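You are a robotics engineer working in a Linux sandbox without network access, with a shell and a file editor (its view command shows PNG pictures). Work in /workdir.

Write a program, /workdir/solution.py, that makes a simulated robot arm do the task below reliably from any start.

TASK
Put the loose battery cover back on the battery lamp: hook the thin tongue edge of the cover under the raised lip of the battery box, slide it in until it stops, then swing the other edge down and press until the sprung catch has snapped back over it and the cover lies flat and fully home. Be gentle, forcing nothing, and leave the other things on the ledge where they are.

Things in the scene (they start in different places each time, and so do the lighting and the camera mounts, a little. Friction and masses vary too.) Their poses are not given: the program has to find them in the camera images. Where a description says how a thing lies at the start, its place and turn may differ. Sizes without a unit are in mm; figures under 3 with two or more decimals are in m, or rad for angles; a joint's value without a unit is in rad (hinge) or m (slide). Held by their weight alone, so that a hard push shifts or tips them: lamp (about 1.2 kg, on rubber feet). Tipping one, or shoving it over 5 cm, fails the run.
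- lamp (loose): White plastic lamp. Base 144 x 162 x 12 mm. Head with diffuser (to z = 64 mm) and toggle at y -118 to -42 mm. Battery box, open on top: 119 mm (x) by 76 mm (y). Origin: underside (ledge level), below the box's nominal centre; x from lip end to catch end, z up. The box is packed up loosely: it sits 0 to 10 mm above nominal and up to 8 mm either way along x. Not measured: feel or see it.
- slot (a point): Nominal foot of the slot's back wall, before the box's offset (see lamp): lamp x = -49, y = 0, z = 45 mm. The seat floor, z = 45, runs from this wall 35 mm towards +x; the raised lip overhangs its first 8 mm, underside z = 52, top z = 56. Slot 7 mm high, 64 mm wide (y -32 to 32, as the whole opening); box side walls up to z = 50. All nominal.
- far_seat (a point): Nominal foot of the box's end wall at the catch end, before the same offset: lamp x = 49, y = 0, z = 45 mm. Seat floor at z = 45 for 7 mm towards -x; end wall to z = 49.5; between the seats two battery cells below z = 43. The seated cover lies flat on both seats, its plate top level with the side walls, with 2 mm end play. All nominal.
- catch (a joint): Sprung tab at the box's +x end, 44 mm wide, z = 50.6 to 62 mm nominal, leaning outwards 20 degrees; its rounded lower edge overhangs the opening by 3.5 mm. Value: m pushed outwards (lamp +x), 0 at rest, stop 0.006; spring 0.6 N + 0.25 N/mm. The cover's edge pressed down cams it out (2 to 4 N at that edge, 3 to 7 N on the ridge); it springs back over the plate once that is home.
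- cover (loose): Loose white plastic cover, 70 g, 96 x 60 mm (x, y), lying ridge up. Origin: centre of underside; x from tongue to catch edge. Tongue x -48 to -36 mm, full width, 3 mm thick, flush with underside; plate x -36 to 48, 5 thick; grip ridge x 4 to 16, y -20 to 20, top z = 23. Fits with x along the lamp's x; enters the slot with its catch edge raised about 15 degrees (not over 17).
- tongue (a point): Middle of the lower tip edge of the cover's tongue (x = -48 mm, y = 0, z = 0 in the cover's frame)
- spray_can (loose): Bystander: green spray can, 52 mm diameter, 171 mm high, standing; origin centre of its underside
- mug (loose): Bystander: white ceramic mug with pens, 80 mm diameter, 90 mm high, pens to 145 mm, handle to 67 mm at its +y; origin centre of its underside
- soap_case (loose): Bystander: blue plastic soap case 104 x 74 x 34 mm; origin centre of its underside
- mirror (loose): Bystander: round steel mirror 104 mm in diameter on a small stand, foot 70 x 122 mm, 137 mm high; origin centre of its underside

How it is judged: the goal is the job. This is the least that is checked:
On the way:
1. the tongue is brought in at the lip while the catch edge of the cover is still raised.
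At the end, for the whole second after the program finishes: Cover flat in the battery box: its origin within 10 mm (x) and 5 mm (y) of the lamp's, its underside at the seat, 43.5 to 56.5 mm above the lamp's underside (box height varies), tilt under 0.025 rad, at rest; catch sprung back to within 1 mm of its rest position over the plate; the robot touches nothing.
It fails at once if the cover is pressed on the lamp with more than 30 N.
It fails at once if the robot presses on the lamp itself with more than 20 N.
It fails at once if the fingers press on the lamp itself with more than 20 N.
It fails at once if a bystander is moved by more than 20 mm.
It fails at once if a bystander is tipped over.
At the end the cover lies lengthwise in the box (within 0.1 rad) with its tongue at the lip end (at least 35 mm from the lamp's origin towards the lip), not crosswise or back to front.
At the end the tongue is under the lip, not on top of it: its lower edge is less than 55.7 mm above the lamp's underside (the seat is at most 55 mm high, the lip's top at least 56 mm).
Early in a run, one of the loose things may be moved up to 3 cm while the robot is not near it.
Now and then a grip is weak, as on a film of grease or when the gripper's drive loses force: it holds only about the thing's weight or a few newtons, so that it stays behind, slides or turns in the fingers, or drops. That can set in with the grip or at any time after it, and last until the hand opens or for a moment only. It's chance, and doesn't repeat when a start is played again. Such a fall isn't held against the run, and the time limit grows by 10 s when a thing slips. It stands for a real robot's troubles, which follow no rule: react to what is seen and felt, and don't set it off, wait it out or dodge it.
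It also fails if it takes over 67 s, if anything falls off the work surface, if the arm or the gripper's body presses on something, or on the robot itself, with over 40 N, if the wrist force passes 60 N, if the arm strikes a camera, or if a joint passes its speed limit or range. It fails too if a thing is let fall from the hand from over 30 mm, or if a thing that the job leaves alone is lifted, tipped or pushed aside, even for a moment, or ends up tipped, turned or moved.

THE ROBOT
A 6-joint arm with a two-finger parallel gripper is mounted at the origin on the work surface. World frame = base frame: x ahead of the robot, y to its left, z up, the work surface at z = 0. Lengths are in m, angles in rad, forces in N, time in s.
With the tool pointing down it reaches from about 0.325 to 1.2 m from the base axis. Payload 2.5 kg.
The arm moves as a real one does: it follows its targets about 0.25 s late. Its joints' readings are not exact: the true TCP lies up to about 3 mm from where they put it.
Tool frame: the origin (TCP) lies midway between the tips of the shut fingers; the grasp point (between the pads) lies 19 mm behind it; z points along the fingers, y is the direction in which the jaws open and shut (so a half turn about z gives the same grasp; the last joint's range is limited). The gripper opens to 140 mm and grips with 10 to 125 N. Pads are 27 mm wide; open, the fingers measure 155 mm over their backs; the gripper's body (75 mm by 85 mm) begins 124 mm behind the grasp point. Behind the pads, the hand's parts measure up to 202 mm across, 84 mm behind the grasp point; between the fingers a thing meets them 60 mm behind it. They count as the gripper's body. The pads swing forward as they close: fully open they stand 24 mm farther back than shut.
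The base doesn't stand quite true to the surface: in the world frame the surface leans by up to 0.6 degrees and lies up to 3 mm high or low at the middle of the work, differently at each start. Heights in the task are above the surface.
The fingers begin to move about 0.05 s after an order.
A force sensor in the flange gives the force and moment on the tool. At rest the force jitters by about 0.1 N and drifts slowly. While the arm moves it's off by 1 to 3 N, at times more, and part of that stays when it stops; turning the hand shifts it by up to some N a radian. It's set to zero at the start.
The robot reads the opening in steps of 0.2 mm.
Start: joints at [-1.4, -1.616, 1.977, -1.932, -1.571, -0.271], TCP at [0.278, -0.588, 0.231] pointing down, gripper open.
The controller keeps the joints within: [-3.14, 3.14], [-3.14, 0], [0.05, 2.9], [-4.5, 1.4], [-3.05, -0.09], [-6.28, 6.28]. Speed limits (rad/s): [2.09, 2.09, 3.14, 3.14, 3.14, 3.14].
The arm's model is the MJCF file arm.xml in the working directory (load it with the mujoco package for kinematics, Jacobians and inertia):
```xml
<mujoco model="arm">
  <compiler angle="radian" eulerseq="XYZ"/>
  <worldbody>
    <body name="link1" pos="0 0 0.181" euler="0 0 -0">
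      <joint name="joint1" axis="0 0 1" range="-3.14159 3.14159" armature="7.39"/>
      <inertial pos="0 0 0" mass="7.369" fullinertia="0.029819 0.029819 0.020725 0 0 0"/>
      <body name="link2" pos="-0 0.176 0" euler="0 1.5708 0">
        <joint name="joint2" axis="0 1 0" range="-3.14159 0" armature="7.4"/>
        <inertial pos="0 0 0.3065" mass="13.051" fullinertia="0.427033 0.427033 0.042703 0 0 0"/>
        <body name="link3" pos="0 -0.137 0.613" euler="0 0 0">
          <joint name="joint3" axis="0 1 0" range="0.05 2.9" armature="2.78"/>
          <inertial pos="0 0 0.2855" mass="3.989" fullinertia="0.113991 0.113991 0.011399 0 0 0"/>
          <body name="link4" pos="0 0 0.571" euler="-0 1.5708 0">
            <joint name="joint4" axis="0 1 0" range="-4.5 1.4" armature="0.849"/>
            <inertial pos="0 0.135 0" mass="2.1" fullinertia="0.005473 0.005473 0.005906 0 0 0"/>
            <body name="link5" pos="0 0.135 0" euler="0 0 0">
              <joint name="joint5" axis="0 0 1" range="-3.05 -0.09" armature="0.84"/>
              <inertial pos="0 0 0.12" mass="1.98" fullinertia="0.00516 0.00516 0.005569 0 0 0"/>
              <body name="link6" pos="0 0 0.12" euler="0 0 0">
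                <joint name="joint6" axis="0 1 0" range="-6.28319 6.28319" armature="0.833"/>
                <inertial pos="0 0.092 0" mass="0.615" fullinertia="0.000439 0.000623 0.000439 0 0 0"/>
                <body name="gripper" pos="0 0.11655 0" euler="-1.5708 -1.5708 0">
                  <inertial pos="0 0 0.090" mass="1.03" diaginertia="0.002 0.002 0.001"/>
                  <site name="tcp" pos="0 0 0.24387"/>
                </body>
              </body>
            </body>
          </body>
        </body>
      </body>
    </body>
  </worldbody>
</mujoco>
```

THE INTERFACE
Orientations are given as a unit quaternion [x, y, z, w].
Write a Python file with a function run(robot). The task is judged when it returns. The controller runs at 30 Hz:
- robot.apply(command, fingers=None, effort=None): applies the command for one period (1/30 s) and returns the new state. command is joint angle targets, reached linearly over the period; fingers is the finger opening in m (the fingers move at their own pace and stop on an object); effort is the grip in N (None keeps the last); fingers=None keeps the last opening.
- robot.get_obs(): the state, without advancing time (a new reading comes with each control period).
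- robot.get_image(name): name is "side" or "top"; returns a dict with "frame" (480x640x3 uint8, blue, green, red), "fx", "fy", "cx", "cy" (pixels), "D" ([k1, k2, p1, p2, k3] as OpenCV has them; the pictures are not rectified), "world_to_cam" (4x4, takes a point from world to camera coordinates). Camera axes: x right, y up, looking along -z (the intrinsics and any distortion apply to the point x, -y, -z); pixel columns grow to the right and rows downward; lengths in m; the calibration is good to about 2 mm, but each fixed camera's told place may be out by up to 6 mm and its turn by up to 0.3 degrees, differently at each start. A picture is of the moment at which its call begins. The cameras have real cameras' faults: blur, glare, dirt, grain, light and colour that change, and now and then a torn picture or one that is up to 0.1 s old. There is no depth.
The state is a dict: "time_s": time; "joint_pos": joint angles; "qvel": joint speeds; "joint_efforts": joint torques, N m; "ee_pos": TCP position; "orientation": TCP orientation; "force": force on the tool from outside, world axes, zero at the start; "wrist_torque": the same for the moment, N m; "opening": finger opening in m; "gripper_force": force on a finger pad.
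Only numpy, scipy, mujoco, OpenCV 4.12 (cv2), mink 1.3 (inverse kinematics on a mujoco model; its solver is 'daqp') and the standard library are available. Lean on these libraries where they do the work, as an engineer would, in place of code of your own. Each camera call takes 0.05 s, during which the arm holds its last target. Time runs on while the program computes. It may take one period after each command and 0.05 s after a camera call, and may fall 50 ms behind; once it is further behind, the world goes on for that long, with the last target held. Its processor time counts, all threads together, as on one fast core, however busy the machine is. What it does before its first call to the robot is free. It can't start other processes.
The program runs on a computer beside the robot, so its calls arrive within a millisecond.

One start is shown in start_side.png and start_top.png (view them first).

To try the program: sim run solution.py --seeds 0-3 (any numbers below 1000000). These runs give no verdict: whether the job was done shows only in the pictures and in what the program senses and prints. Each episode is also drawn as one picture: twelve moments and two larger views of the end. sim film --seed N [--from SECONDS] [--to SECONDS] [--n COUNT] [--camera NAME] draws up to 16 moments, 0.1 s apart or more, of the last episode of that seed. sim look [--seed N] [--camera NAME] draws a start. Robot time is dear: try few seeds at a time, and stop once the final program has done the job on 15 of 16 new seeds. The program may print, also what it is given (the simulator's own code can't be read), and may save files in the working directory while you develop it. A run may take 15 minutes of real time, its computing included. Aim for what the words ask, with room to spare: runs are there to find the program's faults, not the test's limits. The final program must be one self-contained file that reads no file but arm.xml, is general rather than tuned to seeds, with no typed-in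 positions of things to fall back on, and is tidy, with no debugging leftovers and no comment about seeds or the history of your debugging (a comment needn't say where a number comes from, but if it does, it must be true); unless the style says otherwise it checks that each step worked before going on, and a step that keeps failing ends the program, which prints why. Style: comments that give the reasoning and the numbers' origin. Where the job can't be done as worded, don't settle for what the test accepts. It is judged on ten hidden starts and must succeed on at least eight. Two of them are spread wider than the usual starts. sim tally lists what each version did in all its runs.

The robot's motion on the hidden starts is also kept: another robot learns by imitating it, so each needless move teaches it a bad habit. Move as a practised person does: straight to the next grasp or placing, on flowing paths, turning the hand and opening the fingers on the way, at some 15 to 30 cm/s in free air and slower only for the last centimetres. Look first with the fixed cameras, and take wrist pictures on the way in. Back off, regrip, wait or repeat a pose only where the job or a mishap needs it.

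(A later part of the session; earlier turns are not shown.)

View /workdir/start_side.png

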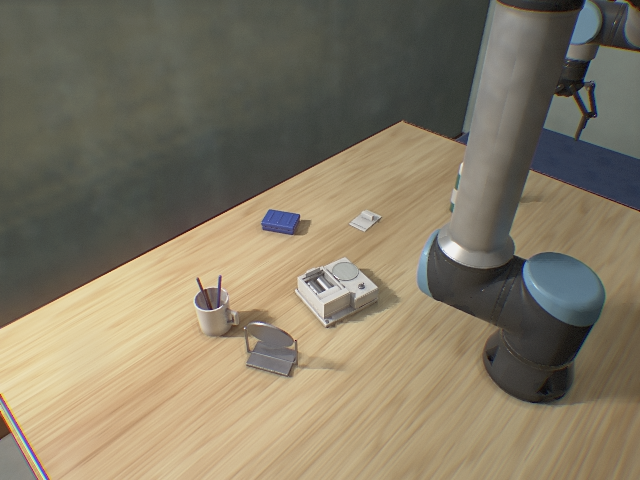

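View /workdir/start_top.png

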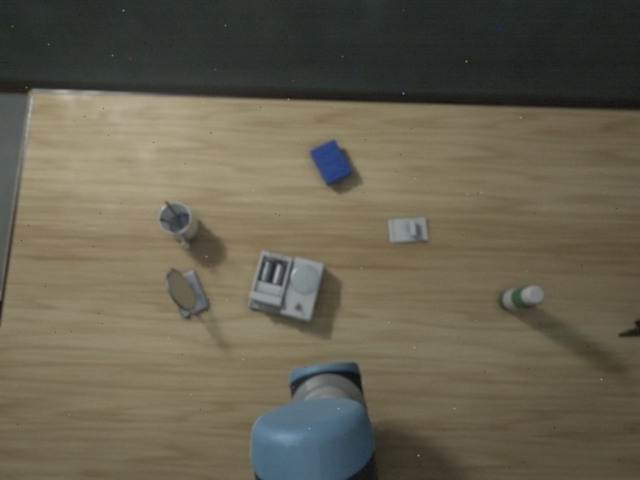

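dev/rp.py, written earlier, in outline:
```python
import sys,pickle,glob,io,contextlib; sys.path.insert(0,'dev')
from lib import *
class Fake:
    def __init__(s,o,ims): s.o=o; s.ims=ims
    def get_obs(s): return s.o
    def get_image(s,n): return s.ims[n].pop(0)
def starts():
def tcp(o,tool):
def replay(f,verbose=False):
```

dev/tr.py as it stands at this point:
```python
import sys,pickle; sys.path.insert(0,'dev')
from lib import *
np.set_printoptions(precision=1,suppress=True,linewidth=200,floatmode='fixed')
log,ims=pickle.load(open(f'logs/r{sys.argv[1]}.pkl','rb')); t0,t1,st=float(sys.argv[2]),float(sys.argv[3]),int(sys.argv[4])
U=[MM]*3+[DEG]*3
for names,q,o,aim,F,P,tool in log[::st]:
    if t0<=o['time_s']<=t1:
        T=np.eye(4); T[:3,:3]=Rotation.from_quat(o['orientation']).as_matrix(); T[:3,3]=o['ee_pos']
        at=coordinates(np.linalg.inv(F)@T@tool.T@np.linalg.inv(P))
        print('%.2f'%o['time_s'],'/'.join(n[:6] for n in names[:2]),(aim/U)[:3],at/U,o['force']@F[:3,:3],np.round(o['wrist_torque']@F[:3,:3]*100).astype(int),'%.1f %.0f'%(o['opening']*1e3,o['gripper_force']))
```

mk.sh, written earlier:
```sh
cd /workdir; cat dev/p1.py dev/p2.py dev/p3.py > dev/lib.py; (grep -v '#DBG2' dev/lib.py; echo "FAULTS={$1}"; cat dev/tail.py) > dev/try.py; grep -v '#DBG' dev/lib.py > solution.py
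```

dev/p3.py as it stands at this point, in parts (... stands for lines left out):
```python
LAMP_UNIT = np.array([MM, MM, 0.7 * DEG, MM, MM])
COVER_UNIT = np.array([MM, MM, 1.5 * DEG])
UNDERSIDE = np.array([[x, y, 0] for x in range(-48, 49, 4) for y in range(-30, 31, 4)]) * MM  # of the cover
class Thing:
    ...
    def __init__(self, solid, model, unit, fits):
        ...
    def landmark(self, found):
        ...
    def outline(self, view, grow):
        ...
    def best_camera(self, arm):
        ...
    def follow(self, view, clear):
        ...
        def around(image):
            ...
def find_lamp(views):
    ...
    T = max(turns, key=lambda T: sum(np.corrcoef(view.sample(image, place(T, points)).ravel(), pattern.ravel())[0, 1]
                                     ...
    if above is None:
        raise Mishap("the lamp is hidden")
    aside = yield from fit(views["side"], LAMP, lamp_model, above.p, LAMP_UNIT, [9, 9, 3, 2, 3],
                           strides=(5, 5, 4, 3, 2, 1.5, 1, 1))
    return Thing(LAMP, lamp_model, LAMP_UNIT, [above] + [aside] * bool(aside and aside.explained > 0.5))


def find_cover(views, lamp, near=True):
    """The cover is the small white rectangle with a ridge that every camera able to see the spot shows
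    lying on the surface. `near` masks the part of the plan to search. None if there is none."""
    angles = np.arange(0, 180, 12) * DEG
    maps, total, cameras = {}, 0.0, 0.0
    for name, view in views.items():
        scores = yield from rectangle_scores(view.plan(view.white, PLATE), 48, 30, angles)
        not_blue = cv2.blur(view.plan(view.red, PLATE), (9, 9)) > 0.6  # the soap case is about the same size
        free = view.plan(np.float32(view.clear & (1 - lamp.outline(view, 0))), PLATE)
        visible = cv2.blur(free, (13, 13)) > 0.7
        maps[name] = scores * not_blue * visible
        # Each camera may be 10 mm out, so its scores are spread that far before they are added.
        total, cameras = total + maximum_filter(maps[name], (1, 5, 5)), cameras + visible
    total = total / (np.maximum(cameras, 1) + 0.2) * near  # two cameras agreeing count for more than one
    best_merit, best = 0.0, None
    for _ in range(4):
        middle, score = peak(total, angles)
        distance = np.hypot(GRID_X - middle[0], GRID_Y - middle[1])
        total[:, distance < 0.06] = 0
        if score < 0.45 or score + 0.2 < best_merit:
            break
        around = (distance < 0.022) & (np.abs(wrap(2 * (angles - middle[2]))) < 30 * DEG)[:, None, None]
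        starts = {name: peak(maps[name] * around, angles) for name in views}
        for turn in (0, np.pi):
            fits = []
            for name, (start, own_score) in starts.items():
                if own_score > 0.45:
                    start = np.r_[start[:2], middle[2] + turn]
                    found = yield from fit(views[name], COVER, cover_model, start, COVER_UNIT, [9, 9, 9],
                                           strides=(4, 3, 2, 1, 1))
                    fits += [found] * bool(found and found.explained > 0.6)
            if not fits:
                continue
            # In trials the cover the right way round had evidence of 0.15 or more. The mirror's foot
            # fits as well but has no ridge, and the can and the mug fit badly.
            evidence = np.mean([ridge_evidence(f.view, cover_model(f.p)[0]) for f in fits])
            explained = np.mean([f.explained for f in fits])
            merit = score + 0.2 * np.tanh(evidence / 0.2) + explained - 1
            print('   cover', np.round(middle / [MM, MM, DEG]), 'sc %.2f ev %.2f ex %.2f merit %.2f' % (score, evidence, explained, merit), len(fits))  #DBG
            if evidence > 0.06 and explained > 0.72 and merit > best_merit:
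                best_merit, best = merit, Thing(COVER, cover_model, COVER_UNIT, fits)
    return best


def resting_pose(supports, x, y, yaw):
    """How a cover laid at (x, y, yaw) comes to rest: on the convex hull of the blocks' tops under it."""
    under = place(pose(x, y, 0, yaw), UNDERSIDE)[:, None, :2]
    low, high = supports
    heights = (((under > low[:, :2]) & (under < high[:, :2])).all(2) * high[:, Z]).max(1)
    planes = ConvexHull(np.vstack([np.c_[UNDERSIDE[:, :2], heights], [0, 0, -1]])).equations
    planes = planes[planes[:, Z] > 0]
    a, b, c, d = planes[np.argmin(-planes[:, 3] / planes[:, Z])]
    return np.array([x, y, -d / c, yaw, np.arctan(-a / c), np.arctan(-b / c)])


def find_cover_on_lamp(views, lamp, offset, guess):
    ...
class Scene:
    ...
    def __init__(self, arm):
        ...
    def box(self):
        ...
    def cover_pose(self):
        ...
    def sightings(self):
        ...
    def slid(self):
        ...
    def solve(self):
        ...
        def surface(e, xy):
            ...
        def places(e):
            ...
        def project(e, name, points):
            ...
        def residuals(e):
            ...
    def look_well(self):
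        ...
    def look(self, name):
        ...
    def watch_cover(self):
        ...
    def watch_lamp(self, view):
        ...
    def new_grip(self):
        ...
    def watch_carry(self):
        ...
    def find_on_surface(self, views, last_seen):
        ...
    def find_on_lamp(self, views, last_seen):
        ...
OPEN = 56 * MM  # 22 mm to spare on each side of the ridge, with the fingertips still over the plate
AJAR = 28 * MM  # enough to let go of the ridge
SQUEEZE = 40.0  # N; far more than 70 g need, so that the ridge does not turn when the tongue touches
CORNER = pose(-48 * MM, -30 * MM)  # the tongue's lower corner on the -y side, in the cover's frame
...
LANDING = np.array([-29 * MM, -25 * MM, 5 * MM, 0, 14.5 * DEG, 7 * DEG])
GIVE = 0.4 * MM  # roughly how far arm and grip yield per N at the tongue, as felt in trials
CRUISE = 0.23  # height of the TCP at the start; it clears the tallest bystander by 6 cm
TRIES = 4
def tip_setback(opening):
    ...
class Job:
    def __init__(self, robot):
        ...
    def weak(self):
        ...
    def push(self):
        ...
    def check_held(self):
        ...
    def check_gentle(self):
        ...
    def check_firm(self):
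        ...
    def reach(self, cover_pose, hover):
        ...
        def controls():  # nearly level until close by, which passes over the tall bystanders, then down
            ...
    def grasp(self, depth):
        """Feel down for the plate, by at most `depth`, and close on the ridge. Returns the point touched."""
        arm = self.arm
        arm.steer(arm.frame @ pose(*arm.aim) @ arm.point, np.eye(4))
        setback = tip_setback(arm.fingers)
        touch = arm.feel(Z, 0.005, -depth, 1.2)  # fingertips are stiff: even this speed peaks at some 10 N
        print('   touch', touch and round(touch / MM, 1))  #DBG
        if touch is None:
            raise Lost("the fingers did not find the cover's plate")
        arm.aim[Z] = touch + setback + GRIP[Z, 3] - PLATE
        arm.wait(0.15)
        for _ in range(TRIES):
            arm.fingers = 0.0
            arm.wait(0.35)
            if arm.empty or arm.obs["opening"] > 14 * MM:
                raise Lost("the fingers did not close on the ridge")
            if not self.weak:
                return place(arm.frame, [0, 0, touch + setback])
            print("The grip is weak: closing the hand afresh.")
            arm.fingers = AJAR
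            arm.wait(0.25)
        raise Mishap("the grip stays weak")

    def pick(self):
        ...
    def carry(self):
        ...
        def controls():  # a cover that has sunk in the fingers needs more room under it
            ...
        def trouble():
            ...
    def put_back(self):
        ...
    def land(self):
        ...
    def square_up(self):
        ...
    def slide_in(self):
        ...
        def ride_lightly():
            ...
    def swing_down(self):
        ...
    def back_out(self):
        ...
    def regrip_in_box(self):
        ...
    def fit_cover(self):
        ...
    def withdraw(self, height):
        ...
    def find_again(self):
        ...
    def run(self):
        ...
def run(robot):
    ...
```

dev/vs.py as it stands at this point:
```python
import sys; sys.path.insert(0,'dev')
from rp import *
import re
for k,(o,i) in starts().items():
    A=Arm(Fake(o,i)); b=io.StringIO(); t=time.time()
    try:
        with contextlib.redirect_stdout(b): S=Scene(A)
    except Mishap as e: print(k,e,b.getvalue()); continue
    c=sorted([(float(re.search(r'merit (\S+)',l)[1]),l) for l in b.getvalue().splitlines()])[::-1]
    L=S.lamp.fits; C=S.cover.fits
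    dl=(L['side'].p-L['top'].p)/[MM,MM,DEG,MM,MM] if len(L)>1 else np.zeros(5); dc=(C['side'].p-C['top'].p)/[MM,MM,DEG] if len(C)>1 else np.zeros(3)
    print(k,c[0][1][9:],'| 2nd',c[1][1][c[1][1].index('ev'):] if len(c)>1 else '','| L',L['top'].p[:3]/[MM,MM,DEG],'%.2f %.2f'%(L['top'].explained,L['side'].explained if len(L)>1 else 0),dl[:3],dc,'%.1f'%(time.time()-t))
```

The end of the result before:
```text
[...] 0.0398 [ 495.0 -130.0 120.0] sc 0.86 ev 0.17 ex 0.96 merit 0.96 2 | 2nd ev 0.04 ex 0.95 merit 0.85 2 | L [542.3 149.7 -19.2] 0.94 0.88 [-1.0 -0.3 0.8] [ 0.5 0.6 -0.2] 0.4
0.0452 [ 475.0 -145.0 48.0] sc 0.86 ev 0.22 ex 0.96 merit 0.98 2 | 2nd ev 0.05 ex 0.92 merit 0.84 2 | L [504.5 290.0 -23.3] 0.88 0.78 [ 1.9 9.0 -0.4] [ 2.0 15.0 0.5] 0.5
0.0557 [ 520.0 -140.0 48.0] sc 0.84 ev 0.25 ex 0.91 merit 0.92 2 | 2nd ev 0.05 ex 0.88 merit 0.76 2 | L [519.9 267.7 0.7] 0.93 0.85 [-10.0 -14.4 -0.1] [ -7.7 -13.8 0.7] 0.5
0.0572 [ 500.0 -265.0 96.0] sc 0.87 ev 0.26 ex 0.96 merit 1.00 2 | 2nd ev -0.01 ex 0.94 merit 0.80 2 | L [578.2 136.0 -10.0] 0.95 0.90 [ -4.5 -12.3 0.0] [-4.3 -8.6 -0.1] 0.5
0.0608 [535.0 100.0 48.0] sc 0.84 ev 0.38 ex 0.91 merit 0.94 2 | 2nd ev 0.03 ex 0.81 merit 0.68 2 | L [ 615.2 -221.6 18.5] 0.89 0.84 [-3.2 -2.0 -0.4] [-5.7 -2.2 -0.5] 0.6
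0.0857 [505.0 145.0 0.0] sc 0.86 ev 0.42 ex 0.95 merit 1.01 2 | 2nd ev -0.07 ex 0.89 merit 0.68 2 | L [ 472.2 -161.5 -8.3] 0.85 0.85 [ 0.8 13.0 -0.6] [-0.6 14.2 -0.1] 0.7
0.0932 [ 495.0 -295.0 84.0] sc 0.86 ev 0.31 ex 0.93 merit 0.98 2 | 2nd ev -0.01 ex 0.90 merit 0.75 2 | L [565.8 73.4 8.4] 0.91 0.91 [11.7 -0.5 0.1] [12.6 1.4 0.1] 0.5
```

```bash
cd /workdir; python - <<'E'
import sys; sys.path.insert(0,'dev')
from rp import *
S=starts(); R=[]
for k in('0.0374512','0.0471372','0.0927092','0.0291554','-0.0122864','0.0713709'):
    o,i=S[k]; R.append(np.hstack([i['top'][0]['frame'][80:400,100:600],i['side'][0]['frame'][100:420,100:550]]))
    A=Arm(Fake(o,i)); print(k); Scene(A)
cv2.imwrite('pics/f.png',np.hstack([np.vstack(R[:3]),np.vstack(R[3:])]))
E
```

View /workdir/pics/f.png

```text
0.0374512
   cover [610.0 -25.0 120.0] sc 0.83 ev 0.10 ex 0.70 merit 0.62 2
   cover [610.0 -25.0 120.0] sc 0.83 ev -0.08 ex 0.66 merit 0.42 2
   cover [ 455.0 -550.0   84.0] sc 0.67 ev 0.10 ex 0.62 merit 0.37 1
   cover [635.0 -80.0 144.0] sc 0.60 ev 0.10 ex 0.91 merit 0.60 2
   cover [635.0 -80.0 144.0] sc 0.60 ev -0.02 ex 0.91 merit 0.49 2
0.0471372
   cover [ 490.0 -465.0  120.0] sc 1.23 ev 0.02 ex 0.81 merit 1.06 1
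   cover [ 490.0 -465.0  120.0] sc 1.23 ev 0.22 ex 0.81 merit 1.20 1
0.0927092
   cover [545.0 -25.0  12.0] sc 1.02 ev 0.31 ex 0.88 merit 1.08 2
   cover [545.0 -25.0  12.0] sc 1.02 ev -0.05 ex 0.84 merit 0.80 2
0.0291554
   cover [465.0 130.0 156.0] sc 0.86 ev -0.12 ex 0.86 merit 0.61 2
   cover [465.0 130.0 156.0] sc 0.86 ev 0.38 ex 0.95 merit 0.99 2
-0.0122864
   cover [440.0 -30.0 168.0] sc 0.82 ev 0.23 ex 0.83 merit 0.81 2
   cover [440.0 -30.0 168.0] sc 0.82 ev -0.00 ex 0.81 merit 0.62 2
0.0713709
   cover [ 430.0 -215.0   12.0] sc 1.18 ev -0.01 ex 0.95 merit 1.12 1
   cover [ 430.0 -215.0   12.0] sc 1.18 ev 0.26 ex 0.96 merit 1.31 1
```

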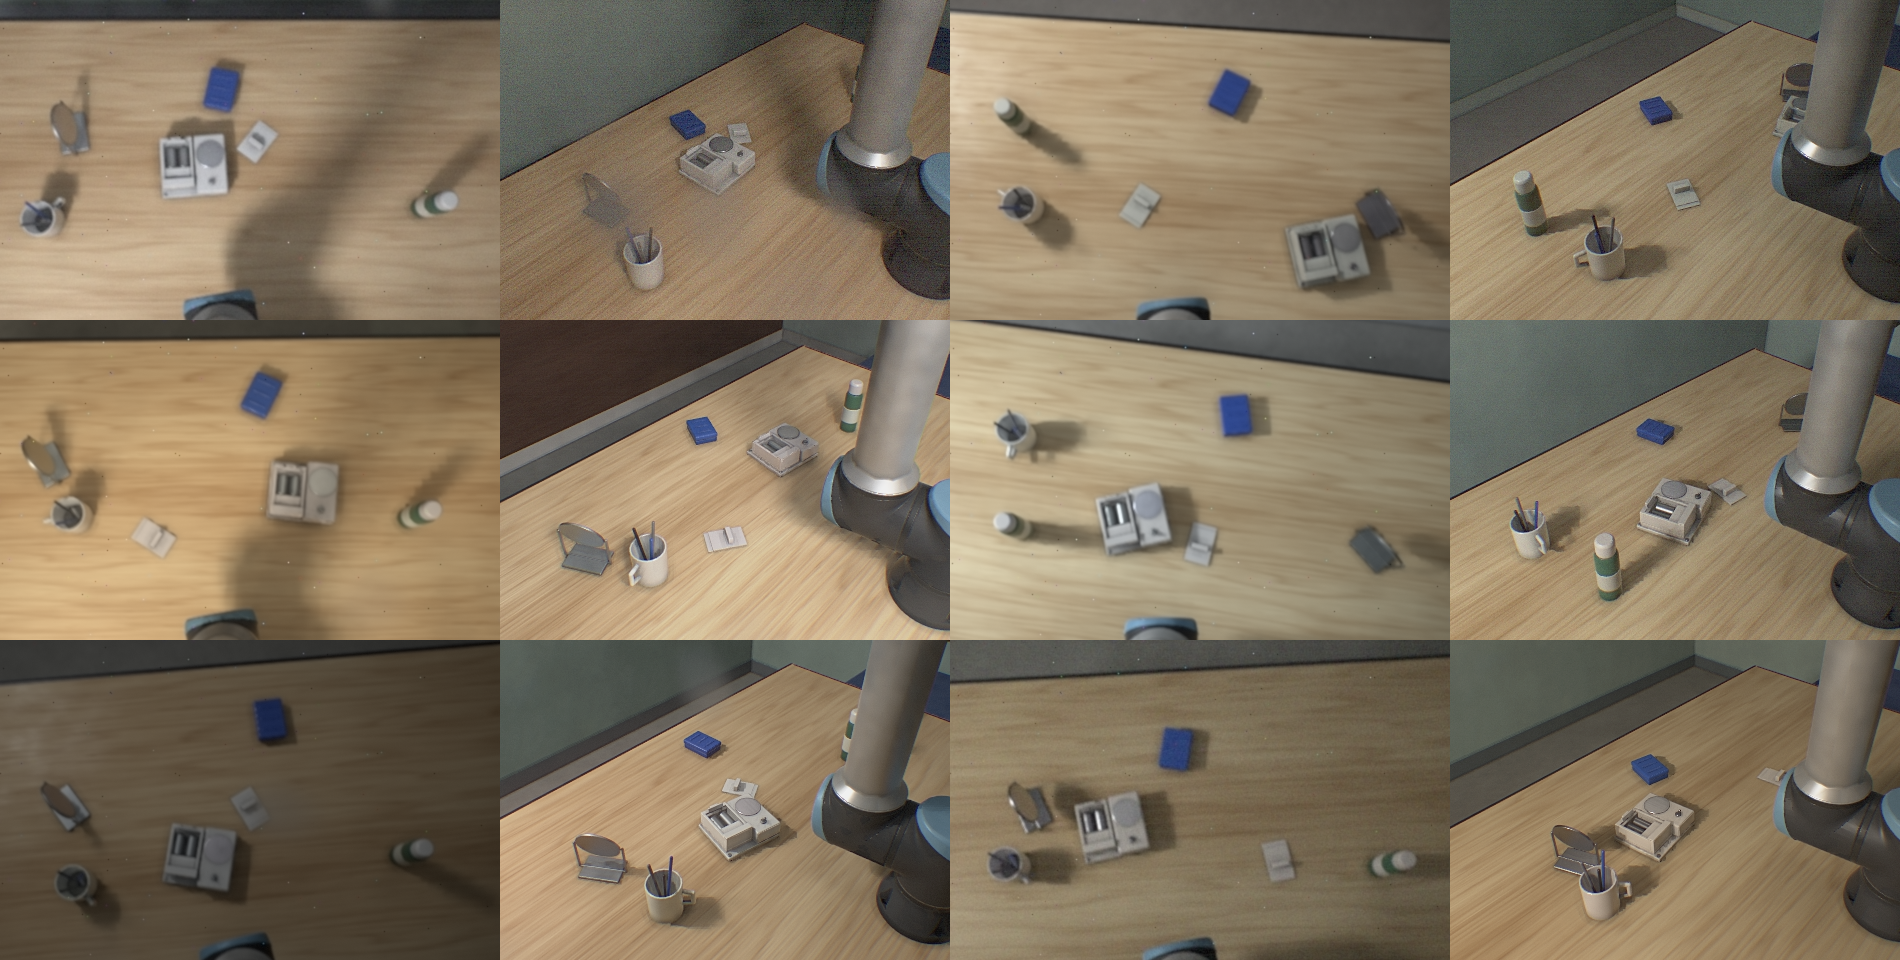

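```bash
cd /workdir; python - <<'E'
s=open('dev/p3.py').read()
a=s.index('def find_cover(');b=s.index('def resting_pose')
s=s[:a]+'''def likeness(found, lamp):
    """How like the cover a fitted candidate is: (its ridge evidence, its colour's misfit to the lamp's)."""
    view, T = found.view, cover_model(found.p)[0]
    on_lamp, points = lamp.outline(view, -3) > 0, place(T, UNDERSIDE * 0.85 + [0, 0, PLATE])[None]
    ratio = np.percentile(view.sample(view.red, points), 35) / np.percentile(view.red[on_lamp], 70)
    return ridge_evidence(view, T), abs(1 - ratio)


def find_cover(views, lamp, near=True):
    """The cover is the small white rectangle with a ridge that every camera able to see the spot shows
    lying on the surface. `near` masks the part of the plan to search. None if there is none."""
    angles = np.arange(0, 180, 12) * DEG
    maps, clear, total, cameras = {}, {}, 0.0, 0.0
    for name, view in views.items():
        clear[name] = view.clear & (1 - lamp.outline(view, 1))
        scores = yield from rectangle_scores(view.plan(view.white * clear[name], PLATE), 48, 30, angles)
        not_blue = cv2.blur(view.plan(view.red, PLATE), (9, 9)) > 0.6  # the soap case is about the same size
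        visible = cv2.blur(view.plan(np.float32(clear[name]), PLATE), (13, 13)) > 0.75
        maps[name] = scores * not_blue
        # Each camera may be 10 mm out, so its scores are spread that far before they are added.
        total, cameras = total + maximum_filter(maps[name], (1, 5, 5)) * visible, cameras + visible
    total = total / (np.maximum(cameras, 1) + 0.1) * near  # two cameras agreeing count for more than one
    best_merit, best = 0.5, None
    for _ in range(5):
        middle, score = peak(total, angles)
        distance = np.hypot(GRID_X - middle[0], GRID_Y - middle[1])
        total[:, distance < 0.06] = 0
        if score + 0.15 < best_merit:
            break
        around = (distance < 0.025) & (np.abs(wrap(2 * (angles - middle[2]))) < 30 * DEG)[:, None, None]
        starts = {name: peak(maps[name] * around, angles) for name in views}
        for turn in (0, np.pi):
            fits = []
            for name, (start, own_score) in starts.items():
                if own_score > 0.45:
                    found = yield from fit(views[name], COVER, cover_model, np.r_[start[:2], middle[2] + turn],
                                           COVER_UNIT, [9, 9, 9], clear[name], strides=(4, 3, 2, 1, 1))
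                    fits += [found] * bool(found and found.explained > 0.6)
            if not fits:
                continue
            # In trials the cover, the right way round, gave evidence of about 0.2 to 0.4. The mirror's
            # foot fits as well but has no ridge; the can seen from above may seem to have one, but is darker.
            evidence, tint = np.mean([likeness(found, lamp) for found in fits], 0)
            merit = score + 0.2 * np.tanh(evidence / 0.2) - tint - np.mean([1 - found.explained for found in fits])
            print('   cover', np.round(middle / [MM, MM, DEG]), 'sc %.2f ev %.2f tint %.2f ex %.2f merit %.2f' % (score, evidence, tint, np.mean([f.explained for f in fits]), merit), len(fits))  #DBG
            if evidence > 0.05 and merit > best_merit:
                best_merit, best = merit, Thing(COVER, cover_model, COVER_UNIT, fits)
    return best


'''+s[b:]
open('dev/p3.py','w').write(s)
E
sh dev/mk.sh; cat > dev/vs.py <<'E'
import sys; sys.path.insert(0,'dev')
from rp import *
import re,lib
src=open('dev/lib.py').read().replace("if score + 0.15 < best_merit:","if score < 0.4:"); G={}; exec(src,G)
for k,(o,i) in starts().items():
    A=G['Arm'](Fake(o,i)); b=io.StringIO(); t=time.time()
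    try:
        with contextlib.redirect_stdout(b): S=G['Scene'](A)
    except G['Mishap'] as e: print(k,e,b.getvalue()); continue
    c=sorted([(float(re.search(r'merit (\S+)',l)[1]),l) for l in b.getvalue().splitlines()])[::-1]
    P=lambda l:l[:l.index('sc')]
    oth=[l for m,l in c if P(l)!=P(c[0][1])]; fl=[l for m,l in c[1:] if P(l)==P(c[0][1])]
    print(k,c[0][1][9:],'| flip',re.findall(r'ev \S+|merit \S+',fl[0]) if fl else '','| other',oth[0][9:] if oth else '')
E
export OMP_NUM_THREADS=1 OPENBLAS_NUM_THREADS=1; python dev/vs.py | tr -s ' ' | sed "s/\.0\b//g; s/[][',]//g"
```

```text
0.0799708 590 245 144 sc 0.86 ev 0.33 tint 0.01 ex 0.90 merit 0.94 2 | flip ev -0.04 merit 0.58 | other 580 455 36 sc 0.73 ev -0.00 tint 0.04 ex 0.77 merit 0.46 1
0.0556750  570 -170 0 sc 0.90 ev 0.37 tint 0.04 ex 0.97 merit 1.01 2 | flip ev -0.00 merit 0.76 | other 980 205 84 sc 0.50 ev 0.01 tint 0.12 ex 0.88 merit 0.27 1
0.0954972  630 -100 120 sc 0.91 ev 0.27 tint 0.03 ex 0.95 merit 1.01 2 | flip ev -0.01 merit 0.80 | other 985 230 84 sc 0.66 ev 0.00 tint 0.02 ex 0.88 merit 0.52 2
0.0551922 585 80 12 sc 0.90 ev 0.42 tint 0.05 ex 0.95 merit 1.00 2 | flip ev 0.00 merit 0.72 | other  420 -415 12 sc 0.79 ev -0.01 tint 0.38 ex 0.87 merit 0.27 1
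0.0158996  635 -165 48 sc 0.88 ev 0.32 tint 0.02 ex 0.92 merit 0.97 2 | flip ev -0.10 merit 0.65 | other  250 -190 84 sc 0.63 ev 0.00 tint 0.07 ex 0.83 merit 0.39 1
0.0995969 560 180 36 sc 0.88 ev 0.29 tint 0.04 ex 0.93 merit 0.95 2 | flip ev -0.08 merit 0.54 | other 605 220 36 sc 0.59 ev 0.02 tint 0.03 ex 0.72 merit 0.30 1
0.0263717  570 -145 156 sc 0.91 ev 0.22 tint 0.00 ex 0.95 merit 1.02 2 | flip ev -0.03 merit 0.82 | other  490 -425 120 sc 0.69 ev 0.00 tint 0.05 ex 0.90 merit 0.55 1
0.0098812 585 135 144 sc 0.91 ev 0.29 tint 0.03 ex 0.95 merit 1.00 2 | flip ev -0.06 merit 0.71 | other  410 -385 36 sc 0.84 ev -0.00 tint 0.37 ex 0.87 merit 0.34 1
0.0846747  525 -270 108 sc 0.90 ev 0.30 tint 0.06 ex 0.93 merit 0.95 2 | flip ev 0.00 merit 0.77 | other  395 -395 36 sc 0.86 ev -0.01 tint 0.25 ex 0.91 merit 0.51 1
0.0752183 645 95 48 sc 0.86 ev 0.27 tint 0.03 ex 0.91 merit 0.91 2 | flip ev -0.08 merit 0.53 | other 360 145 72 sc 0.56 ev 0.00 tint 0.05 ex 0.69 merit 0.20 1
0.0347641  590 -200 168 sc 0.89 ev 0.20 tint 0.05 ex 0.96 merit 0.95 2 | flip ev -0.00 merit 0.72 | other 640 300 84 sc 0.58 ev 0.00 tint 0.02 ex 0.82 merit 0.38 2
0.0252808  465 -260 60 sc 0.90 ev 0.29 tint 0.00 ex 0.94 merit 1.01 2 | flip ev -0.03 merit 0.75 | other  470 -435 120 sc 0.67 ev -0.00 tint 0.13 ex 0.90 merit 0.44 1
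0.0619187 665 130 156 sc 0.88 ev 0.31 tint 0.08 ex 0.95 merit 0.93 2 | flip ev -0.02 merit 0.69 | other 985 260 84 sc 0.57 ev 0.00 tint 0.20 ex 0.80 merit 0.16 2
0.0713709  425 -230 12 sc 0.88 ev 0.34 tint 0.05 ex 0.96 merit 0.97 2 | flip ev -0.02 merit 0.71 | other  480 -205 12 sc 0.55 ev 0.02 tint 0.01 ex 0.74 merit 0.29 1
0.1184876 590 -95 156 sc 0.90 ev 0.43 tint 0.02 ex 0.96 merit 1.04 2 | flip ev -0.07 merit 0.71 | other 350 95 84 sc 0.50 ev 0.00 tint 0.03 ex 0.81 merit 0.27 1
0.0703140  505 -115 60 sc 0.89 ev 0.31 tint 0.23 ex 0.89 merit 0.74 2 | flip ev -0.05 merit 0.47 | other  415 -400 48 sc 0.84 ev 0.00 tint 0.36 ex 0.86 merit 0.34 1
0.0832394  560 -155 132 sc 0.92 ev 0.31 tint 0.04 ex 0.96 merit 1.02 2 | flip ev -0.03 merit 0.79 | other  390 -395 12 sc 0.81 ev 0.00 tint 0.27 ex 0.85 merit 0.38 1
0.0765913  620 -130 48 sc 0.90 ev 0.25 tint 0.00 ex 0.92 merit 1.00 2 | flip ev -0.11 merit 0.69 | other 985 255 84 sc 0.50 ev 0.01 tint 0.01 ex 0.78 merit 0.28 1
0.0697587  565 -260 120 sc 0.92 ev 0.31 tint 0.04 ex 0.96 merit 1.02 2 | flip ev -0.05 merit 0.78 | other 320 100 96 sc 0.56 ev 0.00 tint 0.04 ex 0.70 merit 0.22 2
0.0372626  480 -200 156 sc 0.90 ev 0.18 tint 0.01 ex 0.95 merit 0.99 2 | flip ev 0.06 merit 0.87 | other  440 -405 48 sc 0.84 ev -0.01 tint 0.34 ex 0.86 merit 0.35 1
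0.0374512 615 -60 144 sc 0.90 ev 0.16 tint 0.02 ex 0.94 merit 0.95 2 | flip ev -0.06 merit 0.77 | other  455 -550 84 sc 0.73 ev 0.10 tint 0.02 ex 0.62 merit 0.41 1
0.0157977  695 -100 84 sc 0.90 ev 0.21 tint 0.04 ex 0.94 merit 0.96 2 | flip ev -0.02 merit 0.77 | other 335 90 96 sc 0.56 ev 0.00 tint 0.03 ex 0.87 merit 0.40 1
0.0757674 505 90 168 sc 0.91 ev 0.35 tint 0.07 ex 0.96 merit 1.00 2 | flip ev -0.08 merit 0.70 | other 490 465 132 sc 0.55 ev 0.01 tint 0.05 ex 0.63 merit 0.13 1
0.0437962 540 125 84 sc 0.90 ev 0.24 tint 0.01 ex 0.95 merit 1.00 2 | flip ev 0.01 merit 0.78 | other 495 405 0 sc 0.73 ev 0.05 tint 0.07 ex 0.71 merit 0.42 1
0.0385356 590 -10 120 sc 0.91 ev 0.19 tint 0.05 ex 0.93 merit 0.94 2 | flip ev -0.05 merit 0.73 | other 615 230 96 sc 0.55 ev 0.00 tint 0.06 ex 0.82 merit 0.31 1
0.0291554 465 130 156 sc 0.90 ev 0.38 tint 0.07 ex 0.95 merit 0.96 2 | flip ev -0.12 merit 0.58 | other  985 -125 84 sc 0.51 ev 0.01 tint 0.03 ex 0.82 merit 0.31 1
0.0891402  475 -260 96 sc 0.92 ev 0.18 tint 0.03 ex 0.95 merit 0.98 2 | flip ev -0.03 merit 0.80 | other 335 115 96 sc 0.49 ev 0.00 tint 0.15 ex 0.67 merit 0.02 1
0.0884562 550 260 96 sc 0.90 ev 0.36 tint 0.04 ex 0.96 merit 1.01 2 | flip ev -0.09 merit 0.67 | other 320 140 96 sc 0.52 ev -0.00 tint 0.05 ex 0.73 merit 0.20 1
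-0.0122864 440 -30 168 sc 0.90 ev 0.23 tint 0.06 ex 0.86 merit 0.86 2 | flip ev -0.00 merit 0.66 | other 985 15 84 sc 0.54 ev 0.01 tint 0.17 ex 0.84 merit 0.22 2
0.0561168  655 -160 120 sc 0.90 ev 0.22 tint 0.03 ex 0.95 merit 0.98 2 | flip ev 0.03 merit 0.84 | other  985 -505 84 sc 0.60 ev 0.01 tint 0.20 ex 0.83 merit 0.24 2
0.0544771 445 -55 60 sc 0.89 ev 0.27 tint 0.03 ex 0.93 merit 0.97 2 | flip ev -0.02 merit 0.74 | other 330 185 96 sc 0.55 ev 0.00 tint 0.03 ex 0.75 merit 0.27 2
0.0389319 540 -75 60 sc 0.91 ev 0.37 tint 0.05 ex 0.96 merit 1.01 2 | flip ev -0.03 merit 0.72 | other  360 -175 96 sc 0.56 ev 0.00 tint 0.03 ex 0.66 merit 0.19 1
0.0898659 645 225 120 sc 0.91 ev 0.32 tint 0.05 ex 0.97 merit 1.01 2 | flip ev -0.09 merit 0.70 | other  455 -460 108 sc 0.58 ev 0.01 tint 0.03 ex 0.92 merit 0.48 1
0.0208636 610 160 72 sc 0.89 ev 0.50 tint 0.06 ex 0.95 merit 0.97 2 | flip ev -0.08 merit 0.60 | other 645 210 60 sc 0.56 ev 0.06 tint 0.04 ex 0.72 merit 0.30 1
0.0352259 515 305 168 sc 0.92 ev 0.21 tint 0.08 ex 0.95 merit 0.94 2 | flip ev 0.02 merit 0.75 | other  470 -490 108 sc 0.73 ev 0.07 tint 0.16 ex 0.67 merit 0.31 2
0.0360064 465 255 120 sc 0.91 ev 0.28 tint 0.04 ex 0.95 merit 1.00 2 | flip ev 0.08 merit 0.87 | other 985 -80 84 sc 0.60 ev 0.00 tint 0.20 ex 0.82 merit 0.23 2
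0.0601533  460 -190 72 sc 0.90 ev 0.30 tint 0.07 ex 0.96 merit 0.98 2 | flip ev 0.03 merit 0.78 | other  470 -475 108 sc 0.64 ev 0.02 tint 0.04 ex 0.69 merit 0.31 1
0.0363822 490 60 24 sc 0.90 ev 0.39 tint 0.02 ex 0.93 merit 1.00 2 | flip ev -0.07 merit 0.62 | other  435 -400 24 sc 0.84 ev -0.00 tint 0.41 ex 0.84 merit 0.27 1
0.0927092 560 -45 24 sc 0.84 ev 0.32 tint 0.04 ex 0.93 merit 0.91 2 | flip ev -0.06 merit 0.60 | other  985 -525 84 sc 0.58 ev -0.01 tint 0.17 ex 0.85 merit 0.26 2
0.0332944  570 -210 120 sc 0.92 ev 0.21 tint 0.04 ex 0.93 merit 0.96 2 | flip ev -0.01 merit 0.78 | other  465 -455 108 sc 0.75 ev 0.15 tint 0.10 ex 0.71 merit 0.49 2
0.0471372 420 195 60 sc 0.91 ev 0.30 tint 0.01 ex 0.96 merit 1.04 2 | flip ev 0.08 merit 0.90 | other  465 -465 108 sc 0.73 ev 0.02 tint 0.04 ex 0.74 merit 0.44 1
0.0637240  520 -285 120 sc 0.92 ev 0.31 tint 0.03 ex 0.95 merit 1.02 2 | flip ev -0.01 merit 0.81 | other  450 -385 36 sc 0.84 ev -0.03 tint 0.34 ex 0.89 merit 0.36 1
0.0494793  615 -155 156 sc 0.91 ev 0.38 tint 0.04 ex 0.96 merit 1.02 2 | flip ev -0.06 merit 0.73 | other  510 -460 120 sc 0.52 ev 0.23 tint 0.04 ex 0.64 merit 0.28 1
0.0156 545 150 0 sc 0.92 ev 0.28 tint 0.07 ex 0.96 merit 0.99 2 | flip ev -0.11 merit 0.69 | other  985 -545 84 sc 0.65 ev 0.00 tint 0.29 ex 0.86 merit 0.22 2
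0.0303  470 -270 96 sc 0.91 ev 0.31 tint 0.04 ex 0.96 merit 1.01 2 | flip ev -0.02 merit 0.79 | other  460 -400 0 sc 0.81 ev -0.01 tint 0.32 ex 0.90 merit 0.39 1
0.0336 540 250 132 sc 0.85 ev 0.21 tint 0.05 ex 0.94 merit 0.89 2 | flip ev 0.01 merit 0.70 | other 330 115 96 sc 0.57 ev -0.01 tint 0.04 ex 0.67 merit 0.19 2
0.0392  420 -240 60 sc 0.88 ev 0.28 tint 0.06 ex 0.96 merit 0.95 2 | flip ev 0.00 merit 0.71 | other  455 -190 72 sc 0.58 ev 0.05 tint 0.06 ex 0.73 merit 0.29 2
0.0398  495 -130 120 sc 0.90 ev 0.17 tint 0.01 ex 0.96 merit 0.99 2 | flip ev 0.04 merit 0.89 | other 320 105 96 sc 0.55 ev 0.00 tint 0.01 ex 0.73 merit 0.26 2
0.0452  475 -145 48 sc 0.90 ev 0.22 tint 0.01 ex 0.96 merit 1.02 2 | flip ev 0.05 merit 0.87 | other 460 435 132 sc 0.54 ev 0.06 tint 0.01 ex 0.62 merit 0.20 1
0.0557  520 -140 48 sc 0.88 ev 0.25 tint 0.04 ex 0.91 merit 0.92 2 | flip ev 0.05 merit 0.76 | other 985 -45 84 sc 0.62 ev 0.00 tint 0.05 ex 0.86 merit 0.44 1
0.0572  500 -265 96 sc 0.91 ev 0.26 tint 0.02 ex 0.96 merit 1.02 2 | flip ev -0.01 merit 0.82 | other  985 -270 84 sc 0.59 ev -0.00 tint 0.13 ex 0.82 merit 0.28 2
0.0608 535 100 48 sc 0.88 ev 0.38 tint 0.09 ex 0.91 merit 0.89 2 | flip ev 0.03 merit 0.63 | other  425 -380 36 sc 0.86 ev 0.00 tint 0.36 ex 0.87 merit 0.37 1
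0.0857 505 145 0 sc 0.90 ev 0.42 tint 0.08 ex 0.95 merit 0.96 2 | flip ev -0.07 merit 0.63 | other  470 -395 108 sc 0.61 ev 0.22 tint 0.01 ex 0.67 merit 0.44 1
0.0932  495 -295 84 sc 0.90 ev 0.31 tint 0.02 ex 0.93 merit 1.00 2 | flip ev -0.01 merit 0.77 | other 985 280 84 sc 0.62 ev 0.04 tint 0.20 ex 0.83 merit 0.29 2
```

```bash
cd /workdir; python dev/tr.py 0.0398 5.5 6.3 1; python - <<'E'
import pickle,glob,numpy as np
for f in sorted(glob.glob('logs/r*.pkl')):
    log,ims=pickle.load(open(f,'rb')); F=np.array([l[2]['force'] for l in log]); A=np.array([l[3] for l in log]); t=np.array([l[2]['time_s'] for l in log])
    hi=lo=0; fz=0
    for i in range(14,len(log)):
        if all(l[0][0]=='travel' for l in log[i-12:i+1]):
            v=np.linalg.norm((A[i]-A[i-1])*[1,1,1,.14,.14,.14])/(t[i]-t[i-1]); d=np.linalg.norm(F[i-1:i+1].mean(0)-F[i-11:i-5].mean(0))
            if v>.08: hi=max(hi,d)
            else: lo=max(lo,d)
    fs=[(F[i-1:i+1].mean(0)-F[i-11:i-5].mean(0))[2] for i in range(14,len(log)-6) if log[i][0][0]=='feel' and log[i][0][1] in('grasp','land') and log[i+6][0][:2]==log[i][0][:2]]
    print(f[6:-4],'fast %.1f slow %.1f  free-feel dz %.2f'%(hi,lo,max(fs)), 'maxgap %.3f'%np.diff(t[:300]).max())
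E
```

```text
5.51 feel/grasp [ 0.0  0.0 -6.5] [-0.0 -0.0 -5.3 -0.0 -0.0 -0.0] [ 3.7 -0.0  0.5] [ 2  0 -5] 56.0 0
5.54 feel/grasp [ 0.0  0.0 -6.7] [ 0.0 -0.0 -5.5 -0.0  0.0 -0.0] [ 3.6 -0.0  0.0] [ 1  1 -5] 56.0 0
5.58 feel/grasp [ 0.0  0.0 -6.8] [-0.0 -0.0 -5.6 -0.0 -0.0 -0.0] [3.9 0.0 0.5] [ 1  1 -5] 56.0 0
5.61 feel/grasp [ 0.0  0.0 -7.0] [-0.0 -0.0 -5.8 -0.0 -0.0 -0.0] [4.0 0.4 1.7] [  4 -12  -5] 56.0 1
5.64 feel/grasp [ 0.0  0.0 -7.2] [-0.1 -0.0 -5.9  0.0 -0.0 -0.0] [6.4 1.7 9.8] [  63 -127   -1] 56.0 5
5.67 wait/grasp [ 0.0  0.0 -1.9] [-0.1 -0.0 -6.0  0.0 -0.0 -0.0] [ 9.3  3.2 16.8] [ 119 -246    5] 56.0 8
5.71 wait/grasp [ 0.0  0.0 -1.9] [-0.2 -0.1 -6.0  0.0 -0.0 -0.0] [11.4  4.5 22.1] [ 162 -338    8] 56.0 11
5.74 wait/grasp [ 0.0  0.0 -1.9] [-0.1 -0.1 -5.9  0.0 -0.0 -0.0] [7.1 1.3 8.4] [  53 -153   -2] 56.0 4
5.78 wait/grasp [ 0.0  0.0 -1.9] [-0.1 -0.0 -5.6  0.0 -0.0 -0.0] [ 3.7  0.1 -0.1] [ 2  0 -5] 56.0 0
5.81 wait/grasp [ 0.0  0.0 -1.9] [-0.0 -0.0 -5.1  0.0 -0.0 -0.0] [ 3.7 -0.2 -0.0] [ 2 -1 -5] 56.0 0
5.84 wait/grasp [ 0.0  0.0 -1.9] [-0.0 -0.0 -4.5  0.0  0.0  0.0] [ 3.5 -0.2  0.4] [ 1  0 -6] 53.7 0
5.88 wait/grasp [ 0.0  0.0 -1.9] [-0.0 -0.0 -4.0  0.0 -0.0 -0.0] [ 3.8 -0.2  0.1] [ 1  1 -6] 46.0 0
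5.91 wait/grasp [ 0.0  0.0 -1.9] [-0.0 -0.0 -3.6  0.0 -0.0 -0.0] [ 3.7 -0.1  0.2] [ 1  1 -6] 37.8 0
5.94 wait/grasp [ 0.0  0.0 -1.9] [-0.0 -0.0 -3.2  0.0 -0.0 -0.0] [ 3.9  0.2 -0.1] [ 1  1 -5] 29.6 0
5.97 wait/grasp [ 0.0  0.0 -1.9] [-0.0 -0.0 -2.9  0.0 -0.0 -0.0] [0.0 0.8 1.1] [11 79 -7] 21.2 0
6.01 wait/grasp [ 0.0  0.0 -1.9] [-0.1 -0.0 -2.7 -0.0 -0.0 -0.0] [ 2.5  0.3 -0.3] [ 6 34 -5] 12.8 0
6.04 wait/grasp [ 0.0  0.0 -1.9] [-0.2 -0.1 -2.3  0.0 -0.0 -0.0] [ 3.3 -0.8 -0.1] [-10   2  -6] 9.8 40
6.08 wait/grasp [ 0.0  0.0 -1.9] [-0.2 -0.1 -2.3  0.0 -0.0 -0.0] [ 4.0 -0.2 -0.9] [ 1  0 -6] 9.8 40
6.11 wait/grasp [ 0.0  0.0 -1.9] [-0.1 -0.0 -2.2  0.0 -0.0 -0.0] [ 3.8  0.0 -1.2] [ 1 -1 -5] 9.8 40
6.14 travel/carry [ 500.4 -116.5    6.3] [ 500.4 -116.5    5.3  125.6   -0.0   -0.0] [-2.1  3.2 -0.7] [ 1  2 -6] 9.8 40
6.17 travel/carry [ 500.4 -116.5   10.1] [ 500.3 -116.5    5.3  125.6    0.0    0.0] [-2.2  3.1 -0.8] [ 1  1 -5] 9.8 40
6.26 travel/carry [ 500.4 -116.5   16.2] [ 500.2 -116.4    5.9  125.6    0.0    0.0] [-2.3  3.2 -1.1] [ 0  2 -6] 9.8 40
6.29 travel/carry [ 500.4 -116.5   20.5] [ 500.2 -116.4    6.5  125.6    0.0    0.0] [-2.2  3.1 -1.7] [ 0 -1 -5] 9.8 40
0.0098 fast 3.3 slow 3.2  free-feel dz 0.51 maxgap 2.367
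0.0156 fast 3.8 slow 1.9  free-feel dz 0.68 maxgap 0.083
0.0158 fast 3.4 slow 2.6  free-feel dz 0.68 maxgap 0.083
Traceback (most recent call last):
  File "<stdin>", line 11, in <module>
ValueError: max() iterable argument is empty
```

```bash
cd /workdir; python - <<'E'
def rep(s,a,b):
    assert s.count(a)==1,(s.count(a),a); return s.replace(a,b)
s=open('dev/p3.py').read()
s=rep(s,"arm.feel(Z, 0.005, -depth, 1.2)  # fingertips are stiff: even this speed peaks at some 10 N","arm.feel(Z, 0.004, -depth, 1.2)  # the fingertips are stiff: even this speed peaks at some 10 N")
s=rep(s,'''            # In trials the cover, the right way round, gave evidence of about 0.2 to 0.4. The mirror's
            # foot fits as well but has no ridge; the can seen from above may seem to have one, but is darker.
''','''            # The mirror's foot fits well but is darker and has no ridge; the can and the mug fit badly.
            # In trial pictures the cover's merit was over 0.7, and that of other things at most 0.55.
''')
s=rep(s,"best_merit, best = 0.5, None","best_merit, best = 0.55, None")
s=rep(s,"if score + 0.15 < best_merit:","if score + 0.1 < best_merit:")
open('dev/p3.py','w').write(s)
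E
python - <<'E'
import pickle,glob,numpy as np
R=[]
for f in sorted(glob.glob('/workdir/logs/r*.pkl')):
    log,ims=pickle.load(open(f,'rb')); F=np.array([l[2]['force'] for l in log]); A=np.array([l[3] for l in log]); t=np.array([l[2]['time_s'] for l in log])
    hi=lo=0
    for i in range(14,len(log)):
        if all(l[0][0]=='travel' for l in log[i-12:i+1]):
            v=np.linalg.norm((A[i]-A[i-1])*[1,1,1,.14,.14,.14])/(t[i]-t[i-1]); d=np.linalg.norm(F[i-1:i+1].mean(0)-F[i-11:i-5].mean(0))
            if v>.08: hi=max(hi,d)
            else: lo=max(lo,d)
    fs=[(F[i-1:i+1].mean(0)-F[i-11:i-5].mean(0))[2] for i in range(14,len(log)-6) if log[i][0][0]=='feel' and log[i][0][1] in('grasp','land') and log[i+6][0][:2]==log[i][0][:2]]+[0]
    R.append((hi,lo,max(fs)))
print(np.round(np.array(R).T,1))
E
sh dev/mk.sh "'0.0954':('weak','square_up',0.7),'0.0098':('drop','carry',1.3),'0.0263':('drop','carry',2.5)"; sim run dev/try.py --seeds 2,6,7,110,212,217 | grep -v -e drawn -e follow -e printed -e ' cover \[' | cut -c1-150 | sed 's/peaks (.*limit)//' | awk '/^seed/{print "";print;next}{printf "%s |",$0}' | tr -s ' '
```

```text
[[3.3 3.8 3.4 2.4 4.7 2.5 2.9 3.3 2.8 2.9 2.7 3.1 2.4 2.6 2.7 3.9 4.5 2.6
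  2.5 3.4 4.2]
 [3.2 1.9 2.6 1.8 3.6 1.8 1.6 1.9 1.5 2.2 1.7 1.8 1.3 1.6 2.  3.6 2.  3.
  1.2 3.1 4.8]
 [0.5 0.7 0.7 0.  0.5 0.5 0.6 0.  0.7 0.7 0.2 0.5 0.3 0.6 0.6 0.  0.  0.5
  1.  0.4 0.8]]

seed 2: ran (25.37 s, 0.4 s of it while the program computed)
 : {'wrist_N': 12.66, 'joint_speed': 0.32} | FAULT ('weak', 'square_up', 0.7) | touch -6.2 | floor -0.8 | Taking the cover afresh in the box: the grip went weak. | touch -0.3 | floor -0.0 | Taking the cover afresh in the box: the grip went weak. | touch -1.3 | floor -0.2 | wall -31.5 | level 0.0 | stop -51.4 | home 1.1 [-3. -1.4 13.3] | The cover is home. | log 0.0954 |
seed 6: ran (29.25 s, 2.87 s of it while the program computed)
 : {'wrist_N': 10.36, 'joint_speed': 0.65} | FAULT ('drop', 'carry', 2.5) | touch -2.6 | Trying again: the cover fell out of the fingers. | on lamp [ 17. -15. 59. 4. 10. -1.] [ 18. -15. 54. 4. 11. -1.] [0.894 0.43 ] | on lamp [ 17. -15. 58. -20. 10. 4.] [ 16. -15. 55. -1. 11. 8.] [0.831 0.373] | on lamp [ 17. -15. 59. 28. 9. -4.] [ 15. -15. 58. 10. 10. 2.] [0.859 0.377] | on lamp [17. 1. 59. -8. 10. 2.] [ 16. -12. 55. 2. 13. -2.] [0.858 0.371] | on lamp [ -7. -15. 60. 4. 4. 0.] [ -6. -15. 59. 3. 4. 2.] [0.785 0.09 ] | on lamp [ 17. -31. 58. 16. 9. 3.] [ 17. -18. 55. 8. 12. 1.] [0.862 0.402] | on lamp [-15. -23. 54. 28. -4. 2.] [-18. -25. 55. 19. -5. 3.] [0.749 0.006] | on lamp [ 17. -31. 58. -8. 6. 10.] [ 15. -25. 56. 1. 8. 10.] [0.779 0.216] | touch -1.1 | floor -0.4 | wall -33.9 | level -1.0 | stop -49.4 | home 0.8 [-2.5 -0.7 11.2] | The cover is home. | log 0.0263 |
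seed 7: ran (15.54 s, 3.91 s of it while the program computed)
 : {'wrist_N': 9.09, 'joint_speed': 0.33} | FAULT ('drop', 'carry', 1.3) | touch -2.9 | Trying again: the cover fell out of the fingers. | on lamp [ 15. 74. 32. 35. -19. -28.] [ 16. 68. 29. 24. -33. -32.] [0.744 0.061] | on lamp [47. 74. 0. -1. -0. -0.] [ 36. 65. 2. -5. -11. 6.] [ 0.741 -0.01 ] | on lamp [ -1. 74. 30. 11. -27. -12.] [ 2. 70. 28. 5. -33. -19.] [0.777 0.014] | on lamp [ 31. 74. 32. 35. -19. -28.] [ 28. 66. 31. 31. -34. -37.] [ 0.692 -0.051] | on lamp [ 15. 74. 31. -25. 16. -30.] [ 17. 67. 30. -21. 19. -41.] [0.751 0.235] | on lamp [ 55. 74. 6. -25. 0. -12.] [ 43. 68. 6. -28. -6. -23.] [0.73 0.113] | on lamp [31. 74. 0. -1. -0. -0.] [26. 65. -1. -5. -4. -6.] [0.754 0.023] | on lamp [ -1. 74. 32. 35. -19. -28.] [ 7. 69. 28. 27. -29. -30.] [0.733 0.042] | Stopped: the cover lies where it can't be found, or can't be taken by its ridge. | log 0.0098 |
seed 110: ran (18.48 s, 0.28 s of it while the program computed)
 : {'wrist_N': 10.0, 'joint_speed': 0.39} | touch -5.2 | floor -1.9 | wall -25.1 | level -0.3 | stop -58.8 | home 0.4 [-1.9 1.9 9.3] | The cover is home. | log 0.0619 |
seed 212: ran (27.44 s, 0.24 s of it while the program computed)
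 : {'wrist_N': 10.63, 'joint_speed': 0.44} | touch -2.4 | floor 4.3 | Taking the cover afresh in the box: the grip went weak. | touch -2.7 | floor 2.5 | wall -29.8 | level 3.0 | Taking the cover afresh in the box: the tongue does not lie level between the walls. | touch 0.6 | floor 3.7 | wall -31.0 | level -1.3 | stop -52.4 | home 0.2 [-1.5 2.8 10.7] | The cover is home. | log 0.0291 |
seed 217: ran (21.51 s, 0.51 s of it while the program computed)
 : {'wrist_N': 12.19, 'joint_speed': 0.37} | touch -2.3 | The grip is failing: setting the cover down to take it afresh. | touch -3.6 | floor 0.3 | wall -37.4 | level 0.7 | stop -51.7 | home 0.2 [-2.5 0.4 9. ] | The cover is home. | log 0.0544 |6 run |
```

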